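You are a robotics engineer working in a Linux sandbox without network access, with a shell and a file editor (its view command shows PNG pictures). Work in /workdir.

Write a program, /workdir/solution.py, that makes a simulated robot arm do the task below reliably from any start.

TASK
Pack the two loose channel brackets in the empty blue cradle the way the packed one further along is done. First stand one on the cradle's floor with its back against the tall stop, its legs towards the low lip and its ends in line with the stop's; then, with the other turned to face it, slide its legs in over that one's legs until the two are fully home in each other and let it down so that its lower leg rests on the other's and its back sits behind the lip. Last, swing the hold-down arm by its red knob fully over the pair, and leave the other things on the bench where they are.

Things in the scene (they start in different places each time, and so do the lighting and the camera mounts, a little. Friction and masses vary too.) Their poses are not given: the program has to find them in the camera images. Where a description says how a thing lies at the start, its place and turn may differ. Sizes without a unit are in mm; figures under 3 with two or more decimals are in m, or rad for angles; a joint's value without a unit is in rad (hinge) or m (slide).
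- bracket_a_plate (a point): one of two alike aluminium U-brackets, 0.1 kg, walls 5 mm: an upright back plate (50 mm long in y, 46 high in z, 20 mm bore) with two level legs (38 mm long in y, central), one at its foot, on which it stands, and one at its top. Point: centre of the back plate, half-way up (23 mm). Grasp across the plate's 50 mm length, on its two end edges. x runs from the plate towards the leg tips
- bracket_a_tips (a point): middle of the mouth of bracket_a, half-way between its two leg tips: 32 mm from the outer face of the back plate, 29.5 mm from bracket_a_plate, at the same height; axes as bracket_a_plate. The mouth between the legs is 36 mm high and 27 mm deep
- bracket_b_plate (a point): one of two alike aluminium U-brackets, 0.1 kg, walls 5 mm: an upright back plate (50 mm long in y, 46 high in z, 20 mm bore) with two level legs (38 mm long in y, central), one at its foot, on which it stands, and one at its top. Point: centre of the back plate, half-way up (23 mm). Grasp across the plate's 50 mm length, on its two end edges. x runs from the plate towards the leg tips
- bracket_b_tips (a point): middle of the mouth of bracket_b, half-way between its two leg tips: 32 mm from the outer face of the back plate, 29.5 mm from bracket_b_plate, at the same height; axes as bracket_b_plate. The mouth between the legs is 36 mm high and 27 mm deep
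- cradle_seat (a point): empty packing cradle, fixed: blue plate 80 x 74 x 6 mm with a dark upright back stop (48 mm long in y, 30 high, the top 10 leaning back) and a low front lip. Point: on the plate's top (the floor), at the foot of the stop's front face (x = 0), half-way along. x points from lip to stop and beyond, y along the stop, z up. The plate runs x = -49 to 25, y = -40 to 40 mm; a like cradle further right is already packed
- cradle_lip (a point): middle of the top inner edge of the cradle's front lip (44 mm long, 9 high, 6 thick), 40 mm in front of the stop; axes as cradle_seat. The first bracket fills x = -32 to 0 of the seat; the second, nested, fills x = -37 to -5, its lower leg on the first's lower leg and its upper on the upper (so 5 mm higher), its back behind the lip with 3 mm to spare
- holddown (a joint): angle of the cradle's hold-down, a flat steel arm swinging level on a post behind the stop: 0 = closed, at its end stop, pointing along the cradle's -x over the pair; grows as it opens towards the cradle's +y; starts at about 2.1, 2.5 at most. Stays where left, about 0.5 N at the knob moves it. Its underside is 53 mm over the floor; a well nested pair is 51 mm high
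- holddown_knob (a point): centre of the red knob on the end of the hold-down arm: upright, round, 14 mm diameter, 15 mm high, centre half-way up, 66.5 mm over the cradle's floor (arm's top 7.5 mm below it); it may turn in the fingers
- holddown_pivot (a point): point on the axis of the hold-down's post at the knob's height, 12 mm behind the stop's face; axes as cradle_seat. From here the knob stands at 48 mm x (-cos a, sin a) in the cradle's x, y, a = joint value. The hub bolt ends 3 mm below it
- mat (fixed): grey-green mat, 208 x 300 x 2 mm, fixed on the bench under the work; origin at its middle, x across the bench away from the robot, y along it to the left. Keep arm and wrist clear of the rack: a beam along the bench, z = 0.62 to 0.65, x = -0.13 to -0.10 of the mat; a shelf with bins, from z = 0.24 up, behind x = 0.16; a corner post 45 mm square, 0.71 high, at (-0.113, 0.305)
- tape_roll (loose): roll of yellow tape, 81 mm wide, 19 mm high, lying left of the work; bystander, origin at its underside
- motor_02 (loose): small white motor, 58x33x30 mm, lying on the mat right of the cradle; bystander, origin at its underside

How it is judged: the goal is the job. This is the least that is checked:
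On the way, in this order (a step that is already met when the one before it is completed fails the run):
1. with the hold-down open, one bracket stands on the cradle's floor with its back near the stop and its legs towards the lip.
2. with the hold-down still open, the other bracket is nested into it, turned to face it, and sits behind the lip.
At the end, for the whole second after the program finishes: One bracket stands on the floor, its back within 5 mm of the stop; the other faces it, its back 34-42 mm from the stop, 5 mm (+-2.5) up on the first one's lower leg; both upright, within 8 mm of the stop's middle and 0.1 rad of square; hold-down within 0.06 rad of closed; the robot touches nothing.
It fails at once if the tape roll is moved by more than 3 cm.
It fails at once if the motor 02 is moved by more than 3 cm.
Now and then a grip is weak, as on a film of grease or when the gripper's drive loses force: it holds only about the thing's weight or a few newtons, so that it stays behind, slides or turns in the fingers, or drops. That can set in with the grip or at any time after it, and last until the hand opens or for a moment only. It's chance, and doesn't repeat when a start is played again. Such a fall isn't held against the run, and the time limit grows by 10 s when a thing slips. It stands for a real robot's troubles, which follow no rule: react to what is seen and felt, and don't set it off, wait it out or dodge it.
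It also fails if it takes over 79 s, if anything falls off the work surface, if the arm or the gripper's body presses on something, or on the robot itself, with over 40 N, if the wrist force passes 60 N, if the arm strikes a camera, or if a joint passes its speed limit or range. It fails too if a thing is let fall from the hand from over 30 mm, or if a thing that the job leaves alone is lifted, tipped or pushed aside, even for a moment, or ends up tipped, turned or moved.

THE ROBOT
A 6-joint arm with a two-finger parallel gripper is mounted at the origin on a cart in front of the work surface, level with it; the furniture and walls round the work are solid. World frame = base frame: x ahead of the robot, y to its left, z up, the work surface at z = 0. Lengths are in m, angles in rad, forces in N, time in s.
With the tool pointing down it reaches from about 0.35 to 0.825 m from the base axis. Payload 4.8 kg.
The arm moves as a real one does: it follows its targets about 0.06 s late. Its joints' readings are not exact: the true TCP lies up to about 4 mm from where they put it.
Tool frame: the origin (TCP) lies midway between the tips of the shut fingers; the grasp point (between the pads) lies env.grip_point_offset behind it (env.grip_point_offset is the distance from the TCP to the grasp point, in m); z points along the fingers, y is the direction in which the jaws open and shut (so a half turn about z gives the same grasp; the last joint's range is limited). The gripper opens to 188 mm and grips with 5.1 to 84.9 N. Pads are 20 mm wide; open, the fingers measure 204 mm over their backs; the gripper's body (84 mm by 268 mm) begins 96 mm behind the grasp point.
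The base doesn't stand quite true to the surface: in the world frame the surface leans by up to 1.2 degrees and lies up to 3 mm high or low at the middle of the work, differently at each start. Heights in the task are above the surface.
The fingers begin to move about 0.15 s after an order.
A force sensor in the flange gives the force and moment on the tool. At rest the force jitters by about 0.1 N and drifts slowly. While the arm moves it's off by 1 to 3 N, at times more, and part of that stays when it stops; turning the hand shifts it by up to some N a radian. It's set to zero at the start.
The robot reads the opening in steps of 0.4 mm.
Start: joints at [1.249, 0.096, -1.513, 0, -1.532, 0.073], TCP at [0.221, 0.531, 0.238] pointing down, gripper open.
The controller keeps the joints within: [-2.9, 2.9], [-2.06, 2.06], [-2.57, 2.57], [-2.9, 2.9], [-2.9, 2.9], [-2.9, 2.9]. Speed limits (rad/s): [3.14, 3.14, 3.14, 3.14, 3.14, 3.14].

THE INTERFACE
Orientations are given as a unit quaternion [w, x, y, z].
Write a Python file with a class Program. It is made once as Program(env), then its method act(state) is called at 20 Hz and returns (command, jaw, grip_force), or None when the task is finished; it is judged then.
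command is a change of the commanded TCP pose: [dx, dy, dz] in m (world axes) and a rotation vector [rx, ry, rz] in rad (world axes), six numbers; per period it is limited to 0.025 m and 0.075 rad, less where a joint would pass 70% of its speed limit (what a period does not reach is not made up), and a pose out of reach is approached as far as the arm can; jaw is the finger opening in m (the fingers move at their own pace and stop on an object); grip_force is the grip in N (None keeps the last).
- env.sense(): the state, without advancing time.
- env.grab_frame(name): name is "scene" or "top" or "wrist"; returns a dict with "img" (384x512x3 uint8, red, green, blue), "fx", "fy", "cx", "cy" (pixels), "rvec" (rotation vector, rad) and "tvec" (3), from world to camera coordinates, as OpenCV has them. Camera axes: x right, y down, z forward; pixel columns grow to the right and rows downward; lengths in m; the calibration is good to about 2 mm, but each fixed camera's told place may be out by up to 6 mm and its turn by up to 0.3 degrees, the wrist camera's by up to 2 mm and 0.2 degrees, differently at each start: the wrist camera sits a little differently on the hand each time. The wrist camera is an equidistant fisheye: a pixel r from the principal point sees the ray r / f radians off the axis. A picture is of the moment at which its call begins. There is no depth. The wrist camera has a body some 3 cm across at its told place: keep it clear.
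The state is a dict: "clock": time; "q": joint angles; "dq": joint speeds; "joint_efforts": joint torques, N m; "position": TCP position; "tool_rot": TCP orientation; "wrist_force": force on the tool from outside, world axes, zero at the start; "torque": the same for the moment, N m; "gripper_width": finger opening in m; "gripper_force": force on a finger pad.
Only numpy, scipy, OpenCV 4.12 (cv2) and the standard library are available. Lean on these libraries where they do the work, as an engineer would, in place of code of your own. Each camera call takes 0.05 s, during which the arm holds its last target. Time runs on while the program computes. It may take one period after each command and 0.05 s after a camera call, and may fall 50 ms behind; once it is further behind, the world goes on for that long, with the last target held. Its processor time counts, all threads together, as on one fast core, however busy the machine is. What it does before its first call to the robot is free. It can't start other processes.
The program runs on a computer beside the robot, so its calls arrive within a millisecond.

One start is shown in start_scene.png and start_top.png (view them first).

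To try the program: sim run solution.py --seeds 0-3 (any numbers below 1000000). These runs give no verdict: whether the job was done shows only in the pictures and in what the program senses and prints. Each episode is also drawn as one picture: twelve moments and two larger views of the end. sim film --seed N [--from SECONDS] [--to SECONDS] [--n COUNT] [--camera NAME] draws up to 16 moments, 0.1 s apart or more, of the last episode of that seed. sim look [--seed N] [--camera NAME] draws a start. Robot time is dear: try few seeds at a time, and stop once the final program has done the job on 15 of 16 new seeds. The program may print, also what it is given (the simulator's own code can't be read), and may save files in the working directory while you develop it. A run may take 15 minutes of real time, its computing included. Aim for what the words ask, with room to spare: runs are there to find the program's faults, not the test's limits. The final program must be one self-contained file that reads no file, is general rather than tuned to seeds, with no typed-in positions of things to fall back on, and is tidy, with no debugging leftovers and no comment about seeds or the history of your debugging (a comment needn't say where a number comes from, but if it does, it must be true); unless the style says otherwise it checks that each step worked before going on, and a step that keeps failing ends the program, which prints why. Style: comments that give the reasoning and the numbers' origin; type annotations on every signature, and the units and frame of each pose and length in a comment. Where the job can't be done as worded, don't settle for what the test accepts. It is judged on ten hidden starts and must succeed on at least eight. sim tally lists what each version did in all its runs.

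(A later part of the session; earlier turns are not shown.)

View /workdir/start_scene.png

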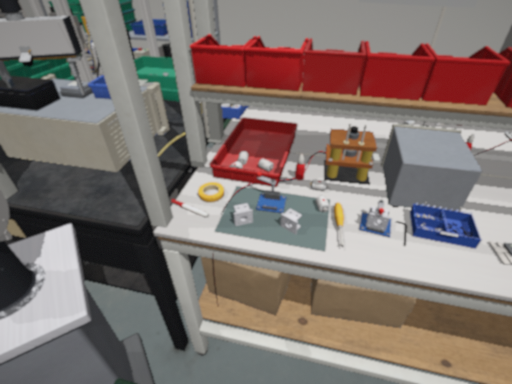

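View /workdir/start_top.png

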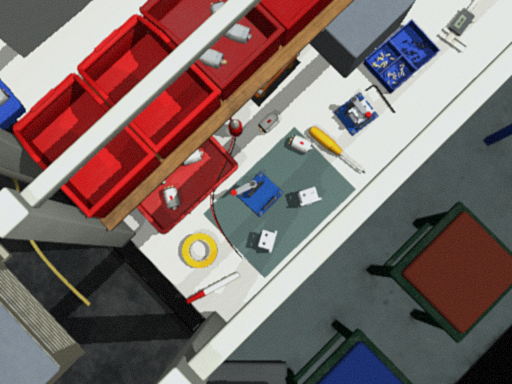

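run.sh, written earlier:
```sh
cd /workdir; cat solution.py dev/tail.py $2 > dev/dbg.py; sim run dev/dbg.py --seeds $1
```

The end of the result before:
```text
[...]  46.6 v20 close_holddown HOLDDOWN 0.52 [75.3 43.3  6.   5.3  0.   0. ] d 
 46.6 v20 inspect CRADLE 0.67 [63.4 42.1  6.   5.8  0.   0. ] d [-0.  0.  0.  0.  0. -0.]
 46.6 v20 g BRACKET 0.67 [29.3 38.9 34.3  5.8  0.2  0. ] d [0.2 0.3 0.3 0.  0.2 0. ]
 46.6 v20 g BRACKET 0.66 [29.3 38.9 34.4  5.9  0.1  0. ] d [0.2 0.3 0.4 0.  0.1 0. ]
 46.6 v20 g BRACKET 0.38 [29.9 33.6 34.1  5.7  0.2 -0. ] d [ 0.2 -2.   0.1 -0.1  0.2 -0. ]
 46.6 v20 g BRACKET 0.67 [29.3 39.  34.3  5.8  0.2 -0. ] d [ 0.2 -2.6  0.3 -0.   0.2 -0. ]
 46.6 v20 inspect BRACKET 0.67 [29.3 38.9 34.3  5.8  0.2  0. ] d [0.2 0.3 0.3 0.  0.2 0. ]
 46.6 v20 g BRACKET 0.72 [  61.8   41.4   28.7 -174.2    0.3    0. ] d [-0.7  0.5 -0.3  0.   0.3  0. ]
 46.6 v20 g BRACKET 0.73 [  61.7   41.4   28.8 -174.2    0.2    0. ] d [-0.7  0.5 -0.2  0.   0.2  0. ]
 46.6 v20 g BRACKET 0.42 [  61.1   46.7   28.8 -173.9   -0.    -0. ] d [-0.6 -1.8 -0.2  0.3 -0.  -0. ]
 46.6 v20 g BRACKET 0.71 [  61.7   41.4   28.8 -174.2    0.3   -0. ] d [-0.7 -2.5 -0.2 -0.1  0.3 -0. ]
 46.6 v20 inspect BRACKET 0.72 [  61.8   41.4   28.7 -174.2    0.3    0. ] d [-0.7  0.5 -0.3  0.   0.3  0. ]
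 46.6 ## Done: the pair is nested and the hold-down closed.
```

```bash
cd /workdir; sed -i "s/if who not in('<genexpr>','find_mat'):/if who not in('<genexpr>','find_mat') and not(who=='track' and f.__name__=='fit'):/" dev/tail.py; python3 dev/tr.py c674f29b 41.8 46.6 | awk 'NR%3==0'; echo; python3 dev/tr.py d5ef10fe 42 47| awk 'NR%3==0'
python3 - <<'E'
import sys;sys.path[:0]=['/workdir','/workdir/dev']
from jid import *
out=[]
for n,i in [('d5ef10fe',18),('d5ef10fe',19),('d5ef10fe',20),('d5ef10fe',22),('c674f29b',19),('c674f29b',20)]:
    L=pickle.load(open('data/r_%s.pkl'%n,'rb'));v=View(*L['views'][i][:3]);T=[r[1] for vs,m,r,g,a in L['fits'] if m=='HOLDDOWN' and i in vs][0]
    k=8;y,x=np.mgrid[-25:25:1/k,-65:15:1/k]
    im=sample(v.rgb,v.project(apply(T,np.dstack([x,y,x*0+59])/1e3)))[...,::-1].astype('u1').copy()
    P=HOLDDOWN.points;e=apply(inv(T),v.eye);P=P[~hidden(P,e,HOLDDOWN.boxes)];P=e+(P-e)*((.059-e[2])/(P[:,2]-e[2]))[:,None]
    for p in P*1e3: cv2.circle(im,(int((p[0]+65)*k),int((p[1]+25)*k)),1,(0,255,0),-1)
    out.append(im)
cv2.imwrite('pics/m.png',np.vstack([np.hstack(out[:3]),np.hstack(out[3:])]))
E
```

View /workdir/pics/m.png

View /workdir/pics/film_25_2.png

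```text
41.95 [37.8 46.1 69.5] [ 1.2  0.9 -0.1] [-1.4 -0.6 -3.4] 13.6 6.0
42.10 [36.1 46.9 69.5] [ 2.8  0.2 -0.2] [-1.3 -1.9  0.4] 13.6 6.0
42.25 [32.7 48.3 69.5] [ 5.2 -0.7 -0.3] [ 0.2 -2.5  2.9] 13.6 6.0
42.40 [27.6 49.8 69.5] [ 6.6 -0.3 -0.2] [ 0.6 -2.1  1.8] 13.6 6.0
42.55 [21.1 50.9 69.5] [ 7.9  0.6 -0.3] [ 1.6 -2.4  1.5] 13.6 6.0
42.70 [13.5 51.  69.5] [ 8.2  1.9 -0.3] [ 1.7 -2.3  0.7] 13.6 6.0
42.85 [ 5.2 49.8 69.5] [ 7.2  2.7 -0.3] [ 0.8 -0.8  0.7] 13.6 6.0
43.00 [-3.1 47.  69.5] [ 6.1  2.7 -0.3] [ 1.5 -2.1  0.1] 13.6 6.0
43.15 [-10.9  42.6  69.5] [ 5.6  2.  -0.3] [ 3.8 -3.4 -1.5] 13.3 6.0
43.30 [-17.7  37.   69.5] [ 5.9  1.5 -0.1] [11.  -8.1 -7.6] 13.6 6.0
43.45 [-23.   30.5  69.5] [5.7 3.6 0.1] [ 13.   -6.3 -11.4] 19.0 6.2
43.60 [-26.9  23.9  69.5] [6.2 5.3 0.2] [ 15.3  -5.2 -12.2] 21.2 6.5
43.75 [-29.3  17.8  69.5] [6.9 6.5 0.3] [ 17.3  -4.5 -11.6] 21.6 6.9
43.90 [-30.7  12.7  69.5] [7.8 7.  0.6] [ 20.   -3.  -12.2] 19.0 7.7
44.05 [-31.3   9.   69.5] [8.7 5.3 3.4] [19.  -1.5 -3.9] 9.9 8.7
44.20 [-31.4   7.2  69.5] [8.3 4.6 3.9] [17.9 -1.3 -2.5] 9.9 8.8
44.35 [-31.4   7.1  69.5] [8.2 3.9 4. ] [17.3 -0.6 -3.2] 9.9 9.0
44.50 [-31.5   6.3  69.5] [8.2 4.7 4.1] [17.3 -0.5 -3.4] 9.9 9.0
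44.65 [-31.5   5.1  69.5] [8.2 5.1 4.1] [16.7 -0.5 -3.1] 9.9 9.0
44.80 [-31.5   3.9  69.5] [8.1 5.3 4.1] [16.2 -0.1 -2.3] 9.9 9.1
44.95 [-31.5   2.7  69.5] [8.1 5.6 4.2] [15.5 -0.  -1.9] 9.9 9.1
45.10 [-31.5   1.5  69.5] [8.1 6.3 4.2] [14.9  1.6 -1.7] 9.9 9.3
45.25 [-31.5   0.3  69.5] [8.1 7.4 4.1] [14.7  3.  -0.5] 9.9 9.5
45.40 [-31.5  -0.9  69.5] [8.1 8.5 4.1] [14.6  4.3 -0.1] 9.9 9.6
45.55 [-31.5  -2.1  69.5] [8.  9.7 4.1] [14.9  5.  -0.7] 9.9 9.6
45.70 [-31.5  -3.3  69.5] [ 8.  10.8  4.2] [15.  5. -1.] 9.9 9.6
45.85 [-31.5  -4.5  69.5] [ 8.  12.   4.2] [15.6  5.6 -1.8] 9.9 9.6
46.00 [-31.5  -5.7  69.5] [ 8.  13.1  4.2] [15.5  7.  -1.4] 9.9 9.6
46.15 [-31.4   8.2  69.5] [7.5 1.8 4.3] [17.9  3.  -4.6] 11.0 8.1
46.30 [-31.4   8.2  69.5] [7.7 2.3 4.4] [18.9 -0.5  3.7] 8.0 30.4
46.45 [-31.4   8.2  69.5] [-3.4  1.4 -1.9] [-2.8  2.3 -5.8] 33.0 0.0

42.15 [39.7 46.4 69.5] [ 0.4  0.4 -0.2] [-1.  -0.6 -0.1] 13.6 6.0
42.30 [38.8 46.9 69.5] [ 1.3 -0.1 -0.3] [-0.8 -1.3  1.9] 13.6 6.0
42.45 [36.2 48.2 69.5] [ 3.5 -1.1 -0.4] [ 1.  -2.2  7.7] 13.6 6.0
42.60 [31.9 49.9 69.5] [ 5.1 -1.2 -0.5] [ 1.2 -2.8  7. ] 13.6 6.0
42.75 [26.1 51.6 69.5] [ 6.9 -0.7 -0.4] [ 1.3 -1.5  5.4] 13.6 6.0
42.90 [19.1 52.6 69.5] [ 9.   0.2 -0.4] [ 1.1 -2.5  6.2] 13.6 6.0
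43.05 [11.2 52.4 69.5] [10.3  1.7 -0.3] [ 2.3 -1.8  5.5] 13.6 6.0
43.20 [ 2.8 50.8 69.5] [10.9  3.4 -0.3] [ 2.2 -0.9  4.4] 13.6 6.0
43.35 [-5.4 47.7 69.5] [ 8.9  4.2 -0.2] [ 2.6 -1.5  3.7] 13.6 6.0
43.50 [-13.   43.   69.5] [ 7.   3.3 -0.2] [ 3.5 -2.9  2.8] 13.6 6.0
43.65 [-19.4  37.2  69.5] [6.8 2.2 0.1] [ 9.5 -5.9 -3.6] 13.3 6.0
43.80 [-24.4  30.7  69.5] [6.2 3.5 0.3] [14.7 -5.8 -7.2] 18.6 6.0
43.95 [-27.9  24.2  69.5] [6.4 5.3 0.5] [17.1 -5.  -9.8] 22.0 6.0
44.10 [-30.1  18.2  69.5] [6.5 5.2 1.5] [16.3 -4.9 -5.8] 13.3 11.1
44.25 [-31.3  13.3  69.5] [5.4 5.6 1.6] [14.1 -1.7 -4.6] 13.6 6.0
44.40 [-31.8   9.7  69.5] [4.8 5.5 1.6] [12.8 -0.7 -3.1] 13.6 6.0
44.55 [-32.    8.   69.5] [4.4 4.8 1.6] [11.9 -0.1 -2.7] 13.6 6.0
44.70 [-32.    7.9  69.5] [4.2 4.2 1.6] [12.3  0.5 -2.4] 13.6 6.0
44.85 [-32.    7.1  69.5] [4.2 5.  1.6] [12.1  0.7 -2.3] 13.6 6.0
45.00 [-31.9   5.9  69.5] [3.9 5.1 1.6] [10.6 -0.  -1.8] 13.6 6.0
45.15 [-31.9   4.7  69.5] [3.8 5.4 1.6] [10.3  0.9 -1. ] 13.6 6.0
45.30 [-31.9   3.5  69.5] [3.6 5.5 1.6] [ 9.8  1.  -0.4] 13.6 6.0
45.45 [-31.9   2.3  69.5] [3.4 5.7 1.6] [ 9.2  1.1 -0.6] 13.6 6.0
45.60 [-31.9   1.1  69.5] [3.2 5.7 1.5] [ 8.9  0.6 -0.7] 13.6 6.0
45.75 [-31.9  -0.1  69.5] [3.1 5.8 1.5] [ 8.6  0.9 -0.5] 13.6 6.0
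45.90 [-31.9  -1.3  69.5] [3.  6.7 1.5] [8.  2.6 0.5] 13.6 6.0
46.05 [-31.8  -2.5  69.5] [3.  7.9 1.5] [7.9 3.6 0.3] 13.6 6.0
46.20 [-31.8  -3.7  69.5] [3.  9.1 1.6] [ 9.   4.1 -0.2] 13.6 6.0
46.35 [-31.9   6.1  69.5] [ 3.1 -0.8  1.6] [ 9.5  4.6 -1. ] 13.6 6.0
46.50 [-31.9   6.1  69.5] [2.2 1.8 1.1] [12.3 -1.8 -0.6] 12.9 30.0
46.65 [-31.9   6.1  69.5] [-1.6  1.4 -1.3] [-2.7  0.2 -2.3] 18.2 0.0
46.80 [-31.9   6.1  69.5] [-5.8 -1.7 -2.6] [-1.5  0.8 -0.3] 38.7 0.0
46.95 [-31.9   6.1  69.5] [-2.1  2.3 -2.6] [-0.1 -0.  -1.9] 39.8 0.0
```

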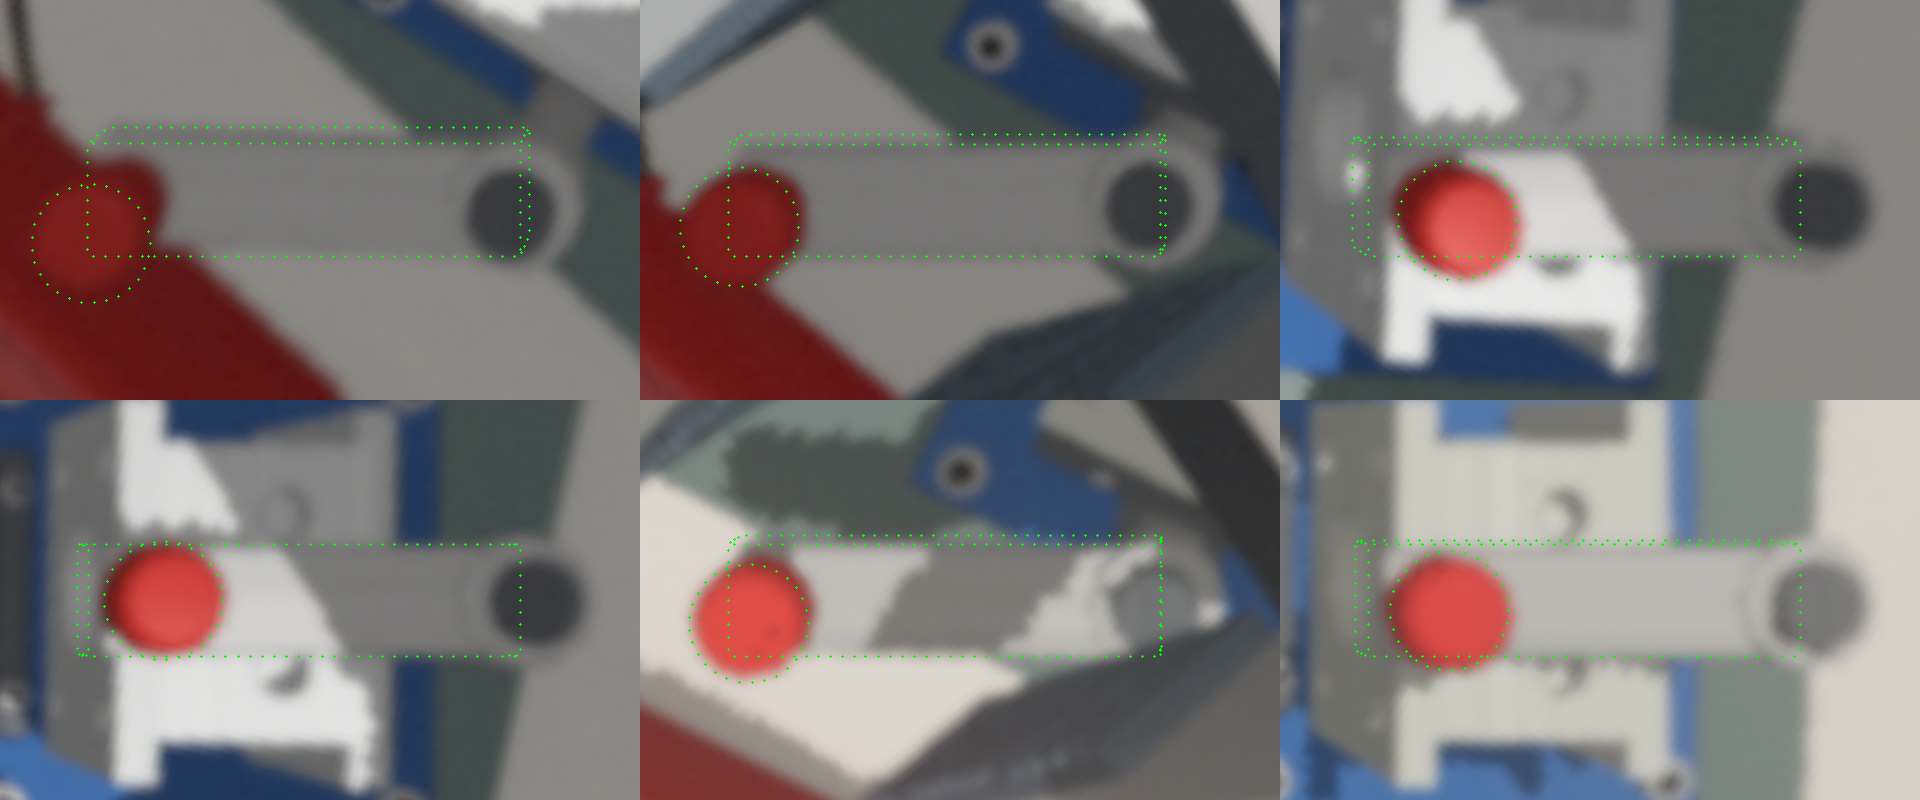

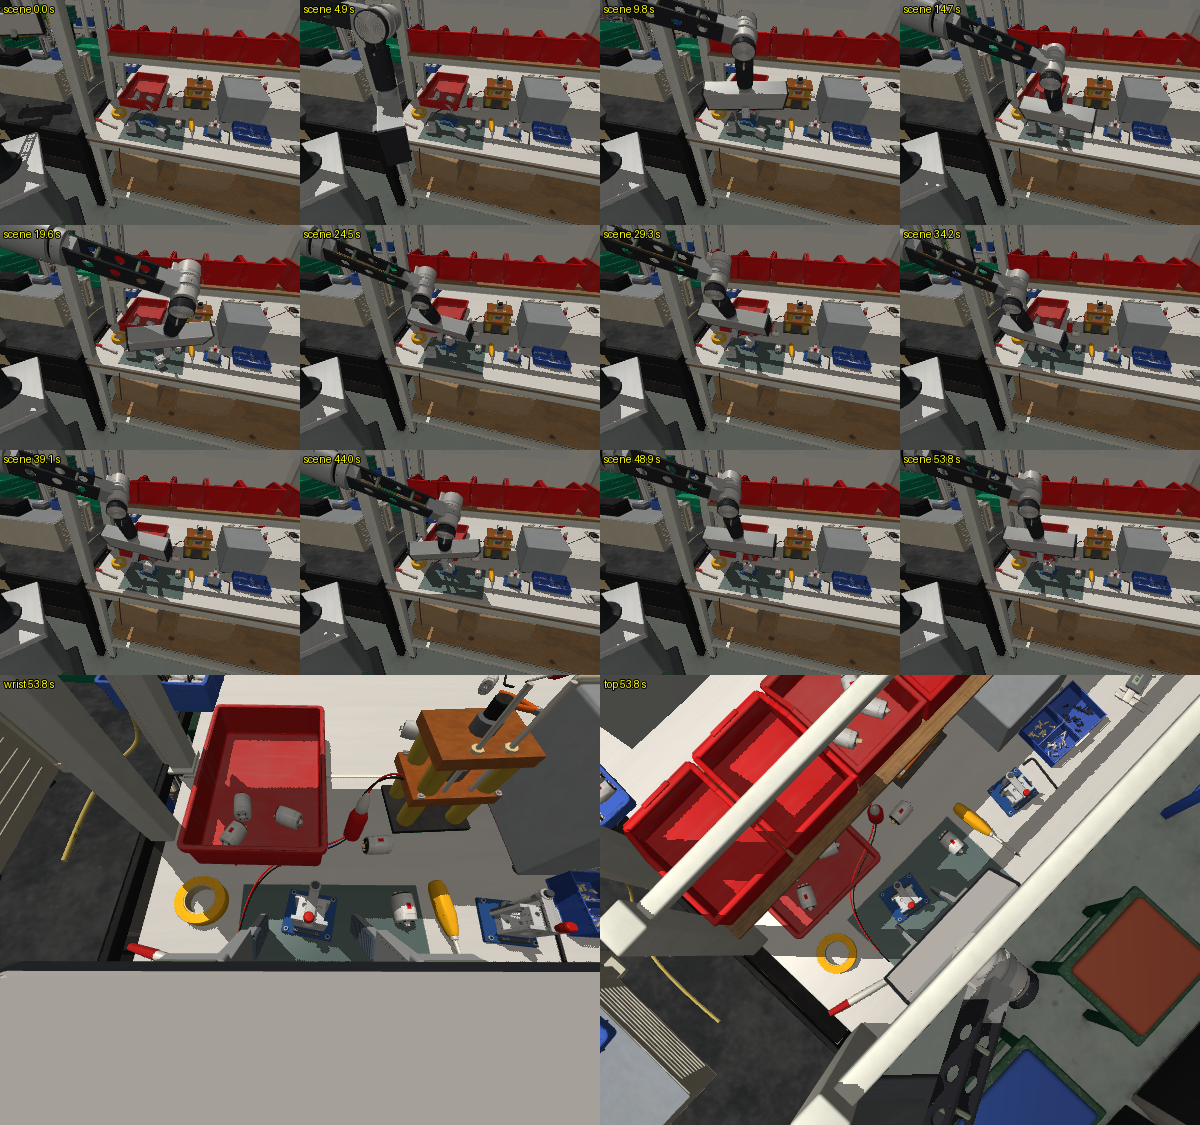

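```bash
cd /workdir; PYTHONPATH=dev python3 - <<'E'
from ed import Ed
with Ed() as e:
    e.t=e.t[:e.t.index("    def swing_knob")]+'''    def knob_path(self, stroke: Stroke, shares: Array) -> Array:
        """Tool poses along a stroke, for shares from 0 to 1."""
        # The TCP is 5 mm past and 3 mm above the knob's centre: the leaning pads then cover
        # its upper half, and their low corner stays 3 mm or more over the arm.
        pinch = leaning((0.005, self.jaw_middle, 0.003), 0, stroke.lean)
        weights = np.c_[1 - shares, shares]
        return np.array([self.bench.cradle
                         @ pose((0.012 - 0.048 * np.cos(a), 0.048 * np.sin(a), 0.0665), yaw) @ pinch
                         for a, yaw in zip(weights @ stroke.angles, weights @ stroke.yaws)])

    def plan_strokes(self, angle: float) -> list[Stroke]:
        """Strokes that shut the hold-down from a joint value.

        A knob that has to turn far in the fingers rolls along a pad and wedges, so the hand
        turns with it.  The post leaves room for about 1 rad of that: a long way is split.
        """
        def clear(stroke: Stroke) -> bool:
            way = self.knob_path(stroke, np.linspace(0, 1, 5))
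            hovers = [self.bench.hover(tool) for tool in way[[0, -1]]]
            return bool(reachable(np.vstack([way, hovers]), self.bench.mat).all())

        stops = (angle, 0.9, KNOB_FEEL) if angle > 1.1 else (angle, min(angle, KNOB_FEEL))
        for share, lean in itertools.product((0.9, 0.7, 0.4), (0.6, 0.7, 0.8)):
            strokes = []
            for start, end in itertools.pairwise(stops):
                options = (Stroke((start, end), (yaw, yaw + share * (start - end)), lean)
                           for yaw in (0, -0.15, -0.3, 0.15, 0.3, 0.45))
                strokes += itertools.islice(filter(clear, options), 1)
            if len(strokes) == len(stops) - 1:
                return strokes
        raise Failure("the rack keeps the hand from the hold-down's knob")

    def swing_knob(self, angle: float) -> Steps:
        """Pinch the knob lightly and lead it round to the end stop."""
        arm, bench = self.arm, self.bench
        arm.jaw = 0.06
        yield from self.travel(bench.hover(*self.knob_path(self.plan_strokes(angle)[0], np.zeros(1))))
        view = yield from arm.look()
        self.refit_cradle(view)
        arm.jaw = KNOB_WIDTH + JAW_ROOM
        for number, stroke in enumerate(self.plan_strokes(find_holddown(view, bench.cradle))):
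            if number > 0:
                yield from arm.set_jaws(KNOB_WIDTH + JAW_ROOM)
            yield from arm.move(*self.knob_path(stroke, np.zeros(1)), speed=0.08)
            yield from arm.set_jaws(0, KNOB_FORCE)
            if abs(arm.width - KNOB_WIDTH) > 0.004:
                raise Mishap(f"the jaws shut to {arm.width * 1000:.0f} mm, not on the knob")
            yield from arm.follow(partial(self.knob_path, stroke), 0.06)
        yield from arm.feel(-bench.cradle[:3, 1], 0, 0.007)
'''
    e.r("            yield from self.arm.set_jaws(0.04)\n","            yield from self.arm.set_jaws(KNOB_WIDTH + JAW_ROOM)\n")
    e.r("TRIES = 4  # of each step\n","""TRIES = 4  # of each step
KNOB_WIDTH = 0.014
KNOB_FORCE = 8.0   # a light pinch, as 0.5 N moves the hold-down
KNOB_FEEL = 0.08   # rad; this last bit (4 mm) is as good as straight, and is felt along
""")
    e.r('''

class Program:''','''

@dataclass(frozen=True)
class Stroke:
    """One pull on the hold-down's knob."""
    angles: tuple[float, float]  # joint values at its start and end
    yaws: tuple[float, float]    # of the tool then, in the cradle's frame
    lean: float


class Program:''')
    e.r("squeeze: float = GRIP_FORCE) -> Steps:","squeeze: float | None = None) -> Steps:")
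    e.r("= opening, squeeze, None","= opening, squeeze or self.squeeze, None")
    e.r("yield from arm.set_jaws(0)\n","yield from arm.set_jaws(0, GRIP_FORCE)\n")
    e.r("(-54, 0, -7, 7, 53, 59)), 0.0015, [(-48, 0, 72.5, 7)]","(-53, -8, -6.5, 6.5, 53, 59)), 0.0015, [(-48, 0, 72.5, 6.8)]")
E
export OPENBLAS_NUM_THREADS=1; python3 - <<'E'
import sys;sys.path[:0]=['/workdir','/workdir/dev']
from mc import *
C=collections.Counter();P=Program(None)
for i in range(100):
    P.bench=layout()
    try:
        s=P.plan_strokes(U(1.95,2.3));C[(s[0].lean,round(np.diff(s[0].yaws)[0]/-np.diff(s[0].angles)[0],1).item(),s[0].yaws[0],s[1].yaws[0])]+=1
    except Failure: C['fail']+=1
print(C)
E
rm data/r_*; bash dev/run.sh 3-6 | grep -v drawn; grep -E "feel|MISFIT|HOLDD|##" data/r_*.txt | cut -c8-
```

```text
Counter({(0.8, 0.9, 0, 0): 21, (0.7, 0.9, -0.15, 0): 20, (0.7, 0.9, 0, 0): 19, (0.7, 0.9, 0.15, 0): 11, (0.8, 0.9, -0.15, 0): 6, (0.6, 0.9, 0, 0): 6, (0.8, 0.9, -0.3, 0): 5, (0.8, 0.7, 0, 0): 2, (0.7, 0.9, 0.3, 0): 2, (0.6, 0.9, -0.15, 0): 1, (0.7, 0.7, 0.3, 0): 1, (0.7, 0.9, -0.3, 0): 1, (0.6, 0.9, 0.3, 0): 1, (0.8, 0.7, -0.15, 0): 1, (0.6, 0.9, 0.15, 0): 1, (0.7, 0.7, 0.15, 0): 1, (0.8, 0.9, 0.15, 0): 1})
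seed 3: ran (59.88 s, 1.57 s of it while the program computed)
  peaks (forces smoothed over 0.04 s; joint_speed as a share of its limit): {'wrist_N': 9.12, 'joint_speed': 0.52}
  printed:
     58.3 Done: the pair is nested and the hold-down closed.
    log a9309430
    [ 0.6 -1.6  0.1 -0.  -1.1 -4.3] [ 0.1 -0.4  0.3 -0.  -7.4 -0.8]
seed 4: stopped at 11.79 s: the arm or the gripper's body pressed on something with over 40 N (arm upper on rack_c5) (11.79 s, 1.26 s of it while the program computed)
  peaks (forces smoothed over 0.04 s; joint_speed as a share of its limit): {'wrist_N': 2.12, 'joint_speed': 0.42}
seed 5: stopped at 10.87 s: the arm or the gripper's body pressed on something with over 40 N (arm upper on rack_c5) (10.87 s, 1.28 s of it while the program computed)
  peaks (forces smoothed over 0.04 s; joint_speed as a share of its limit): {'wrist_N': 4.67, 'joint_speed': 0.43}
seed 6: ran (55.65 s, 1.45 s of it while the program computed)
  peaks (forces smoothed over 0.04 s; joint_speed as a share of its limit): {'wrist_N': 9.74, 'joint_speed': 0.58}
  printed:
     54.0 Done: the pair is nested and the hold-down closed.
    log 57751e5b
    [ 1.5 -1.   0.1  0.   1.5  2.5] [ 1.5 -0.8  0.2  0.   1.8  3.5]
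4 run
57751e5b.txt: 19.2 feel [-0.  0. -1.] free 5.0+7.0 went 7.5 True peak 5.1
57751e5b.txt: 30.9 feel [ 0.8  0.6 -0. ] free 1.0+5.5 went 5.6 True peak 6.3
57751e5b.txt: 32.3 feel [-0.  0. -1.] free 3.0+5.0 went 6.1 True peak 8.1
57751e5b.txt: 33.7 MISFIT 0 [ 0.2 -1.3  0.2  0.  12.7 -1.8]
57751e5b.txt: 41.6 feel [ 0.8  0.6 -0. ] free 44.0+5.5 went 46.6 True peak 5.3
57751e5b.txt: 42.9 feel [-0.  0. -1.] free 7.0+5.0 went 8.6 True peak 7.4
57751e5b.txt: 44.3 MISFIT 1 [ 0.7 -1.1  0.3  0.   3.4 -0.4]
57751e5b.txt: 44.6 v18 close_holddown HOLDDOWN 0.65 [  77.2   28.6    6.  -117.7    0.     0. ] d 
57751e5b.txt: 45.8 v19 swing_knob HOLDDOWN 0.62 [  76.6   29.     6.  -118.1    0.     0. ] d 
57751e5b.txt: 52.9 feel [ 0.6 -0.8 -0. ] free 0.0+7.0 went 5.9 True peak 7.4
57751e5b.txt: 54.0 v20 close_holddown HOLDDOWN 0.52 [76.9 28.1  6.  -3.   0.  -0. ] d 
57751e5b.txt: 54.0 ## Done: the pair is nested and the hold-down closed.
a9309430.txt: 19.6 feel [ 0.  0. -1.] free 5.0+7.0 went 9.2 True peak 5.3
a9309430.txt: 26.9 feel [ 0.  0. -1.] free 5.0+7.0 went 10.0 True peak 6.6
a9309430.txt: 35.3 feel [0.8 0.6 0. ] free 1.0+5.5 went 4.8 True peak 5.3
a9309430.txt: 36.4 feel [ 0.  0. -1.] free 3.0+5.0 went 4.0 True peak 7.7
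a9309430.txt: 37.8 MISFIT 0 [-1.2 -0.8  1.   0.  11.2 -0.4]
a9309430.txt: 45.9 feel [0.8 0.6 0. ] free 44.0+5.5 went 48.0 True peak 6.0
a9309430.txt: 47.1 feel [ 0.  0. -1.] free 7.0+5.0 went 7.8 True peak 9.3
a9309430.txt: 48.5 MISFIT 1 [ 0.  -0.4  0.6 -0.  -9.5 -3. ]
a9309430.txt: 48.8 v22 close_holddown HOLDDOWN 0.60 [  65.5   18.9    6.  -129.3    0.     0. ] d 
a9309430.txt: 49.9 v23 swing_knob HOLDDOWN 0.64 [  65.2   19.5    6.  -128.9    0.     0. ] d 
a9309430.txt: 57.2 feel [ 0.6 -0.8  0. ] free 0.0+7.0 went 5.9 True peak 6.0
a9309430.txt: 58.3 v24 close_holddown HOLDDOWN 0.61 [65.6 19.1  6.  -8.5  0.   0. ] d 
a9309430.txt: 58.3 ## Done: the pair is nested and the hold-down closed.
```

```bash
cd /workdir; for f in data/r_*.txt; do [ $(wc -l <$f) -lt 12 ] && cat $f; done; sim film --seed 4 --from 11.5 --to 11.8 --n 2 --camera top;  sim film --seed 5 --from 10.7 --to 10.9 --n 2 --camera scene
cat > dev/elb.py <<'E'
import sys,re;sys.path[:0]=['/workdir','/workdir/dev']
from jid import *
def ikq(T,q):
    for _ in range(8): q=q+np.linalg.solve(jac(q),difference(T,fk(q)))
    return q
def corners(q,mat):
    F=pose((0,0,.2439),q[0])@pose(pitch=q[1])@pose((0,0,.3863),0,-q[1]);z=apply(inv(mat),F[:3,3])[2]
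    return apply(inv(F)@mat,[[-.1355,.3275,z],[-.1355,.2825,z],[-.0905,.2825,z]])[:,:2].ravel()*1e3
def P(l):
    v=np.array(re.search(r'\[(.*?)\]',l)[1].split(),float);return pose(v[:3]/1e3,*np.radians(v[3:]))
for f in glob.glob('data/r_*.txt'):
    l=open(f).readlines();mat=P(l[0])
    if len(l)<12:
        b=Bench(mat,P(l[1]));b.brackets=[mat@P(l[2]),mat@P(l[3])];b.choose_order()
        r=b.route(mat@leaning((-.085,.03,.12),0,.4),b.hover(b.brackets[0]@P(l[4])),FREE_TURNING_PLACE)
        a=Arm.__new__(Arm);a.goal=r[0];G=[]
        def st(g): a.goal=g;G.append(g);yield 1
        a.step=st;list(a.move(*r[1:]));q=np.array([-.45,.1,-1.8,.5,-1.1,-1.4]);t=float(l[4].split()[0]);print(f,len(r))
        for i,g in enumerate(G):
            q=ikq(g,q)
            if i%4==0 and i>10:print('%.2f'%(t+i*.05+1.1+.15),corners(q,mat))
    else:
        L=pickle.load(open(f[:-3]+'pkl','rb'));Q=np.array([s['q'] for s,_ in L['log']])
        C=np.array([corners(q,mat) for q in Q]);print(f)
        for y in (80,120,160,200):
            m=C[C[:,3]<y]
            if len(m):print(y,m[m[:,2].argmin()])
E
python3 dev/elb.py
```

```text
  8.4 v3 job MAT 0.81 [ 674.6 -143.3   -0.2   44.1   -1.2    1. ] d [ 0.6 -5.8 -0.2 -0.4 -1.2  1. ]
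  8.4 v3 job CRADLE 0.70 [702.1 -92.6   7.2  32.3  -0.9   1.2] d 
  8.4 v3 job BRACKET 0.73 [-50.9 -25.4  23.  -18.2   0.    0. ] d 
  8.4 v3 job BRACKET 0.60 [-57.3 115.2  22.   23.6   0.    0. ] d 
  8.4 pick 0 [ 13.5   5.    7.6  90.  -25.8 180. ] 0.032
  8.3 v3 job MAT 0.88 [ 643.3 -141.3    4.5   44.     0.4    0.6] d [-1.2 -9.5  4.5 -0.4  0.4  0.6]
  8.3 v3 job CRADLE 0.72 [675.7 -86.4  10.2  35.7   0.5   0.5] d 
  8.3 v3 job BRACKET 0.81 [-51.3 -31.7  23.5  -9.1   0.    0. ] d 
  8.3 v3 job BRACKET 0.76 [-43.   97.2  22.5  -1.7   0.    0. ] d 
  8.3 pick 0 [ 13.5   5.    7.6  90.  -25.8 180. ] 0.032
 11.3 v4 pick BRACKET 0.94 [-51.2 -28.6  23.5  -9.2   0.    0. ] d [-0.4  3.1  0.  -0.1  0.   0. ]
picture: /workdir/pics/part_3_4.png
picture: /workdir/pics/part_4_5.png
data/r_1f266bf5.txt 2
10.25 [ 150.0  142.8  192.7  128.4  207.0  171.0]
10.45 [ 103.9  136.5  146.2  121.2  161.5  163.5]
10.65 [  67.1  128.5  109.0  112.0  125.4  153.9]
10.85 [  44.3  122.0   85.8  104.7  103.2  146.2]
data/r_57751e5b.txt
80 [  74.7 -328.3   54.0 -368.2   94.0 -388.9]
120 [  74.7 -328.3   54.0 -368.2   94.0 -388.9]
160 [  74.7 -328.3   54.0 -368.2   94.0 -388.9]
200 [  74.7 -328.3   54.0 -368.2   94.0 -388.9]
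data/r_8a148146.txt 2
10.15 [ 161.6  149.3  204.3  135.0  218.6  177.7]
10.35 [ 115.3  143.5  157.6  128.4  172.7  170.8]
10.55 [  75.0  134.7  116.9  118.3  133.3  160.2]
10.75 [  45.1  125.3   86.5  107.6  104.1  149.0]
10.95 [  27.5  118.4   68.5   99.8   87.1  140.8]
data/r_a9309430.txt
80 [  66.0 -299.3   45.6 -339.3   85.6 -359.8]
120 [  66.0 -299.3   45.6 -339.3   85.6 -359.8]
160 [  66.0 -299.3   45.6 -339.3   85.6 -359.8]
200 [  66.0 -299.3   45.6 -339.3   85.6 -359.8]
```

View /workdir/pics/part_3_4.png

View /workdir/pics/part_4_5.png

```bash
cd /workdir; cat > dev/rk.py <<'E'
import sys;sys.path[:0]=['/workdir','/workdir/dev']
from jid import *
R=Shape(boxes_mm((-135.5,-90.5,282.5,327.5,0,708),(-130,-100,-400,282.5,618,648)),.015);out=[]
for f in sorted(glob.glob('data/p2_*')):
    log,fr=pickle.load(open(f,'rb'))
    F=[View(fr[0][1][n]) for n in('top','scene')];V=[View(d['wrist'],tp(st),st['gripper_width']) for st,d in fr[3:]]
    m0=find_mat(F);q,mat=fit(V,MAT,m0,(.01,.01,.01,.03,.03,.03),reaches=(14,7,3,2))
    print(mat[:3,3]*1e3,Rotation.from_matrix(mat[:3,:3]).as_euler('ZYX',degrees=True))
    row=[]
    for v,(x0,y0) in zip(F,[(150,224),(60,0)]):
        im=cv2.resize(v.rgb[y0:y0+160,x0:x0+160,::-1].astype('u1'),None,fx=3,fy=3,interpolation=cv2.INTER_CUBIC)
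        P=apply(mat,R.points)
        for u in (v.project(P[v.sees(P,[(R,mat)])])-[x0,y0])*3+1: cv2.circle(im,tuple(u.astype(int)),1,(255,0,255),-1)
        row.append(im)
    out.append(np.hstack(row))
out.append(out[0]*0);cv2.imwrite('pics/m.png',np.vstack([np.hstack(out[i:i+2]) for i in range(0,8,2)]))
E
python3 dev/rk.py
```

View /workdir/pics/m.png

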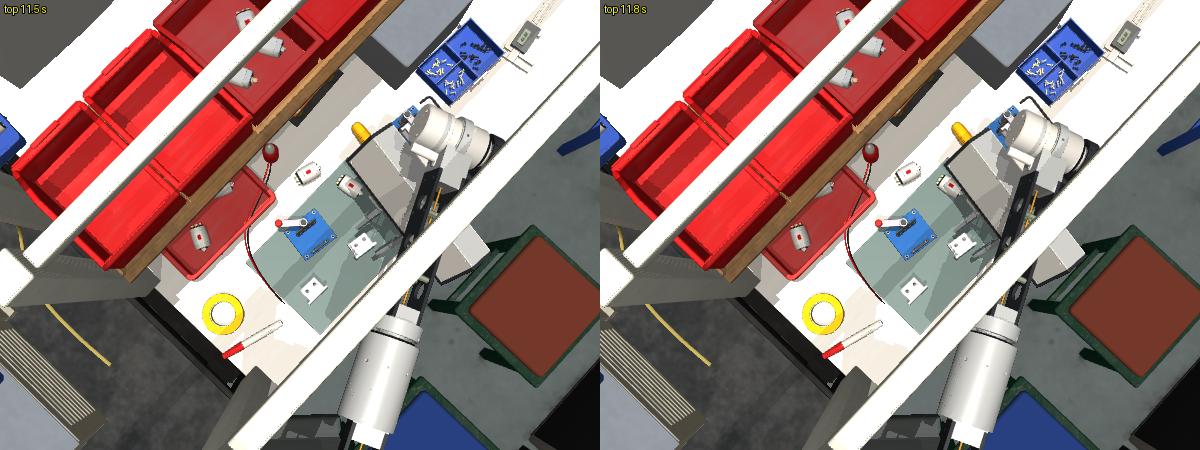

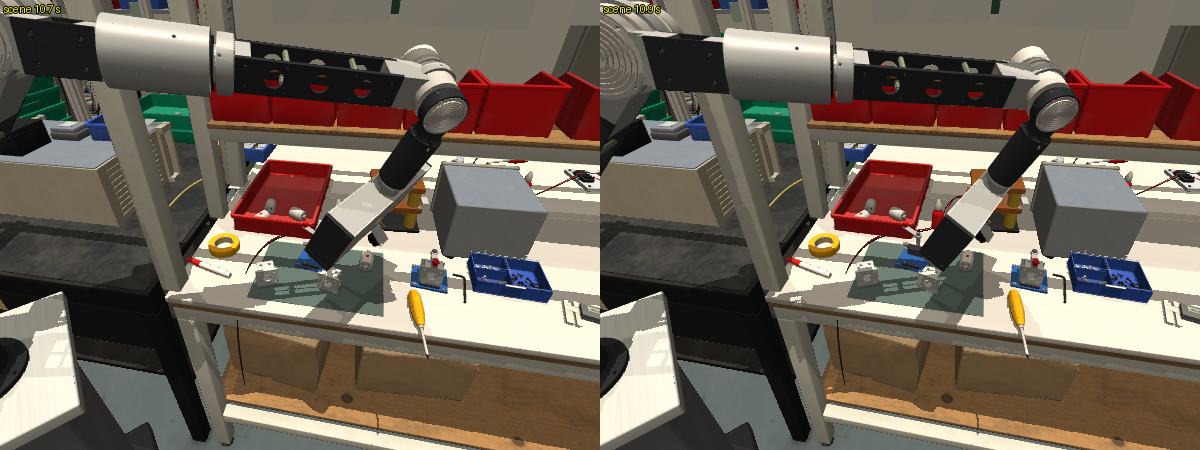

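```text
[ 651.2 -132.5    0.1] [44.4 -1.1 -0.3]
[ 648.6 -134.1    2.8] [44.1 -1.0  0.3]
[ 646.8 -133.4    0.2] [43.7 -0.8  0.6]
[ 674.6 -143.3   -0.1] [44.1 -1.0  0.9]
[ 655.3 -125.1    2.5] [ 44.6   0.2   0.4]
[ 643.3 -141.1    4.6] [ 44.0   0.5   0.5]
[ 665.4 -125.7    6.1] [ 44.3   0.0   1.1]
```

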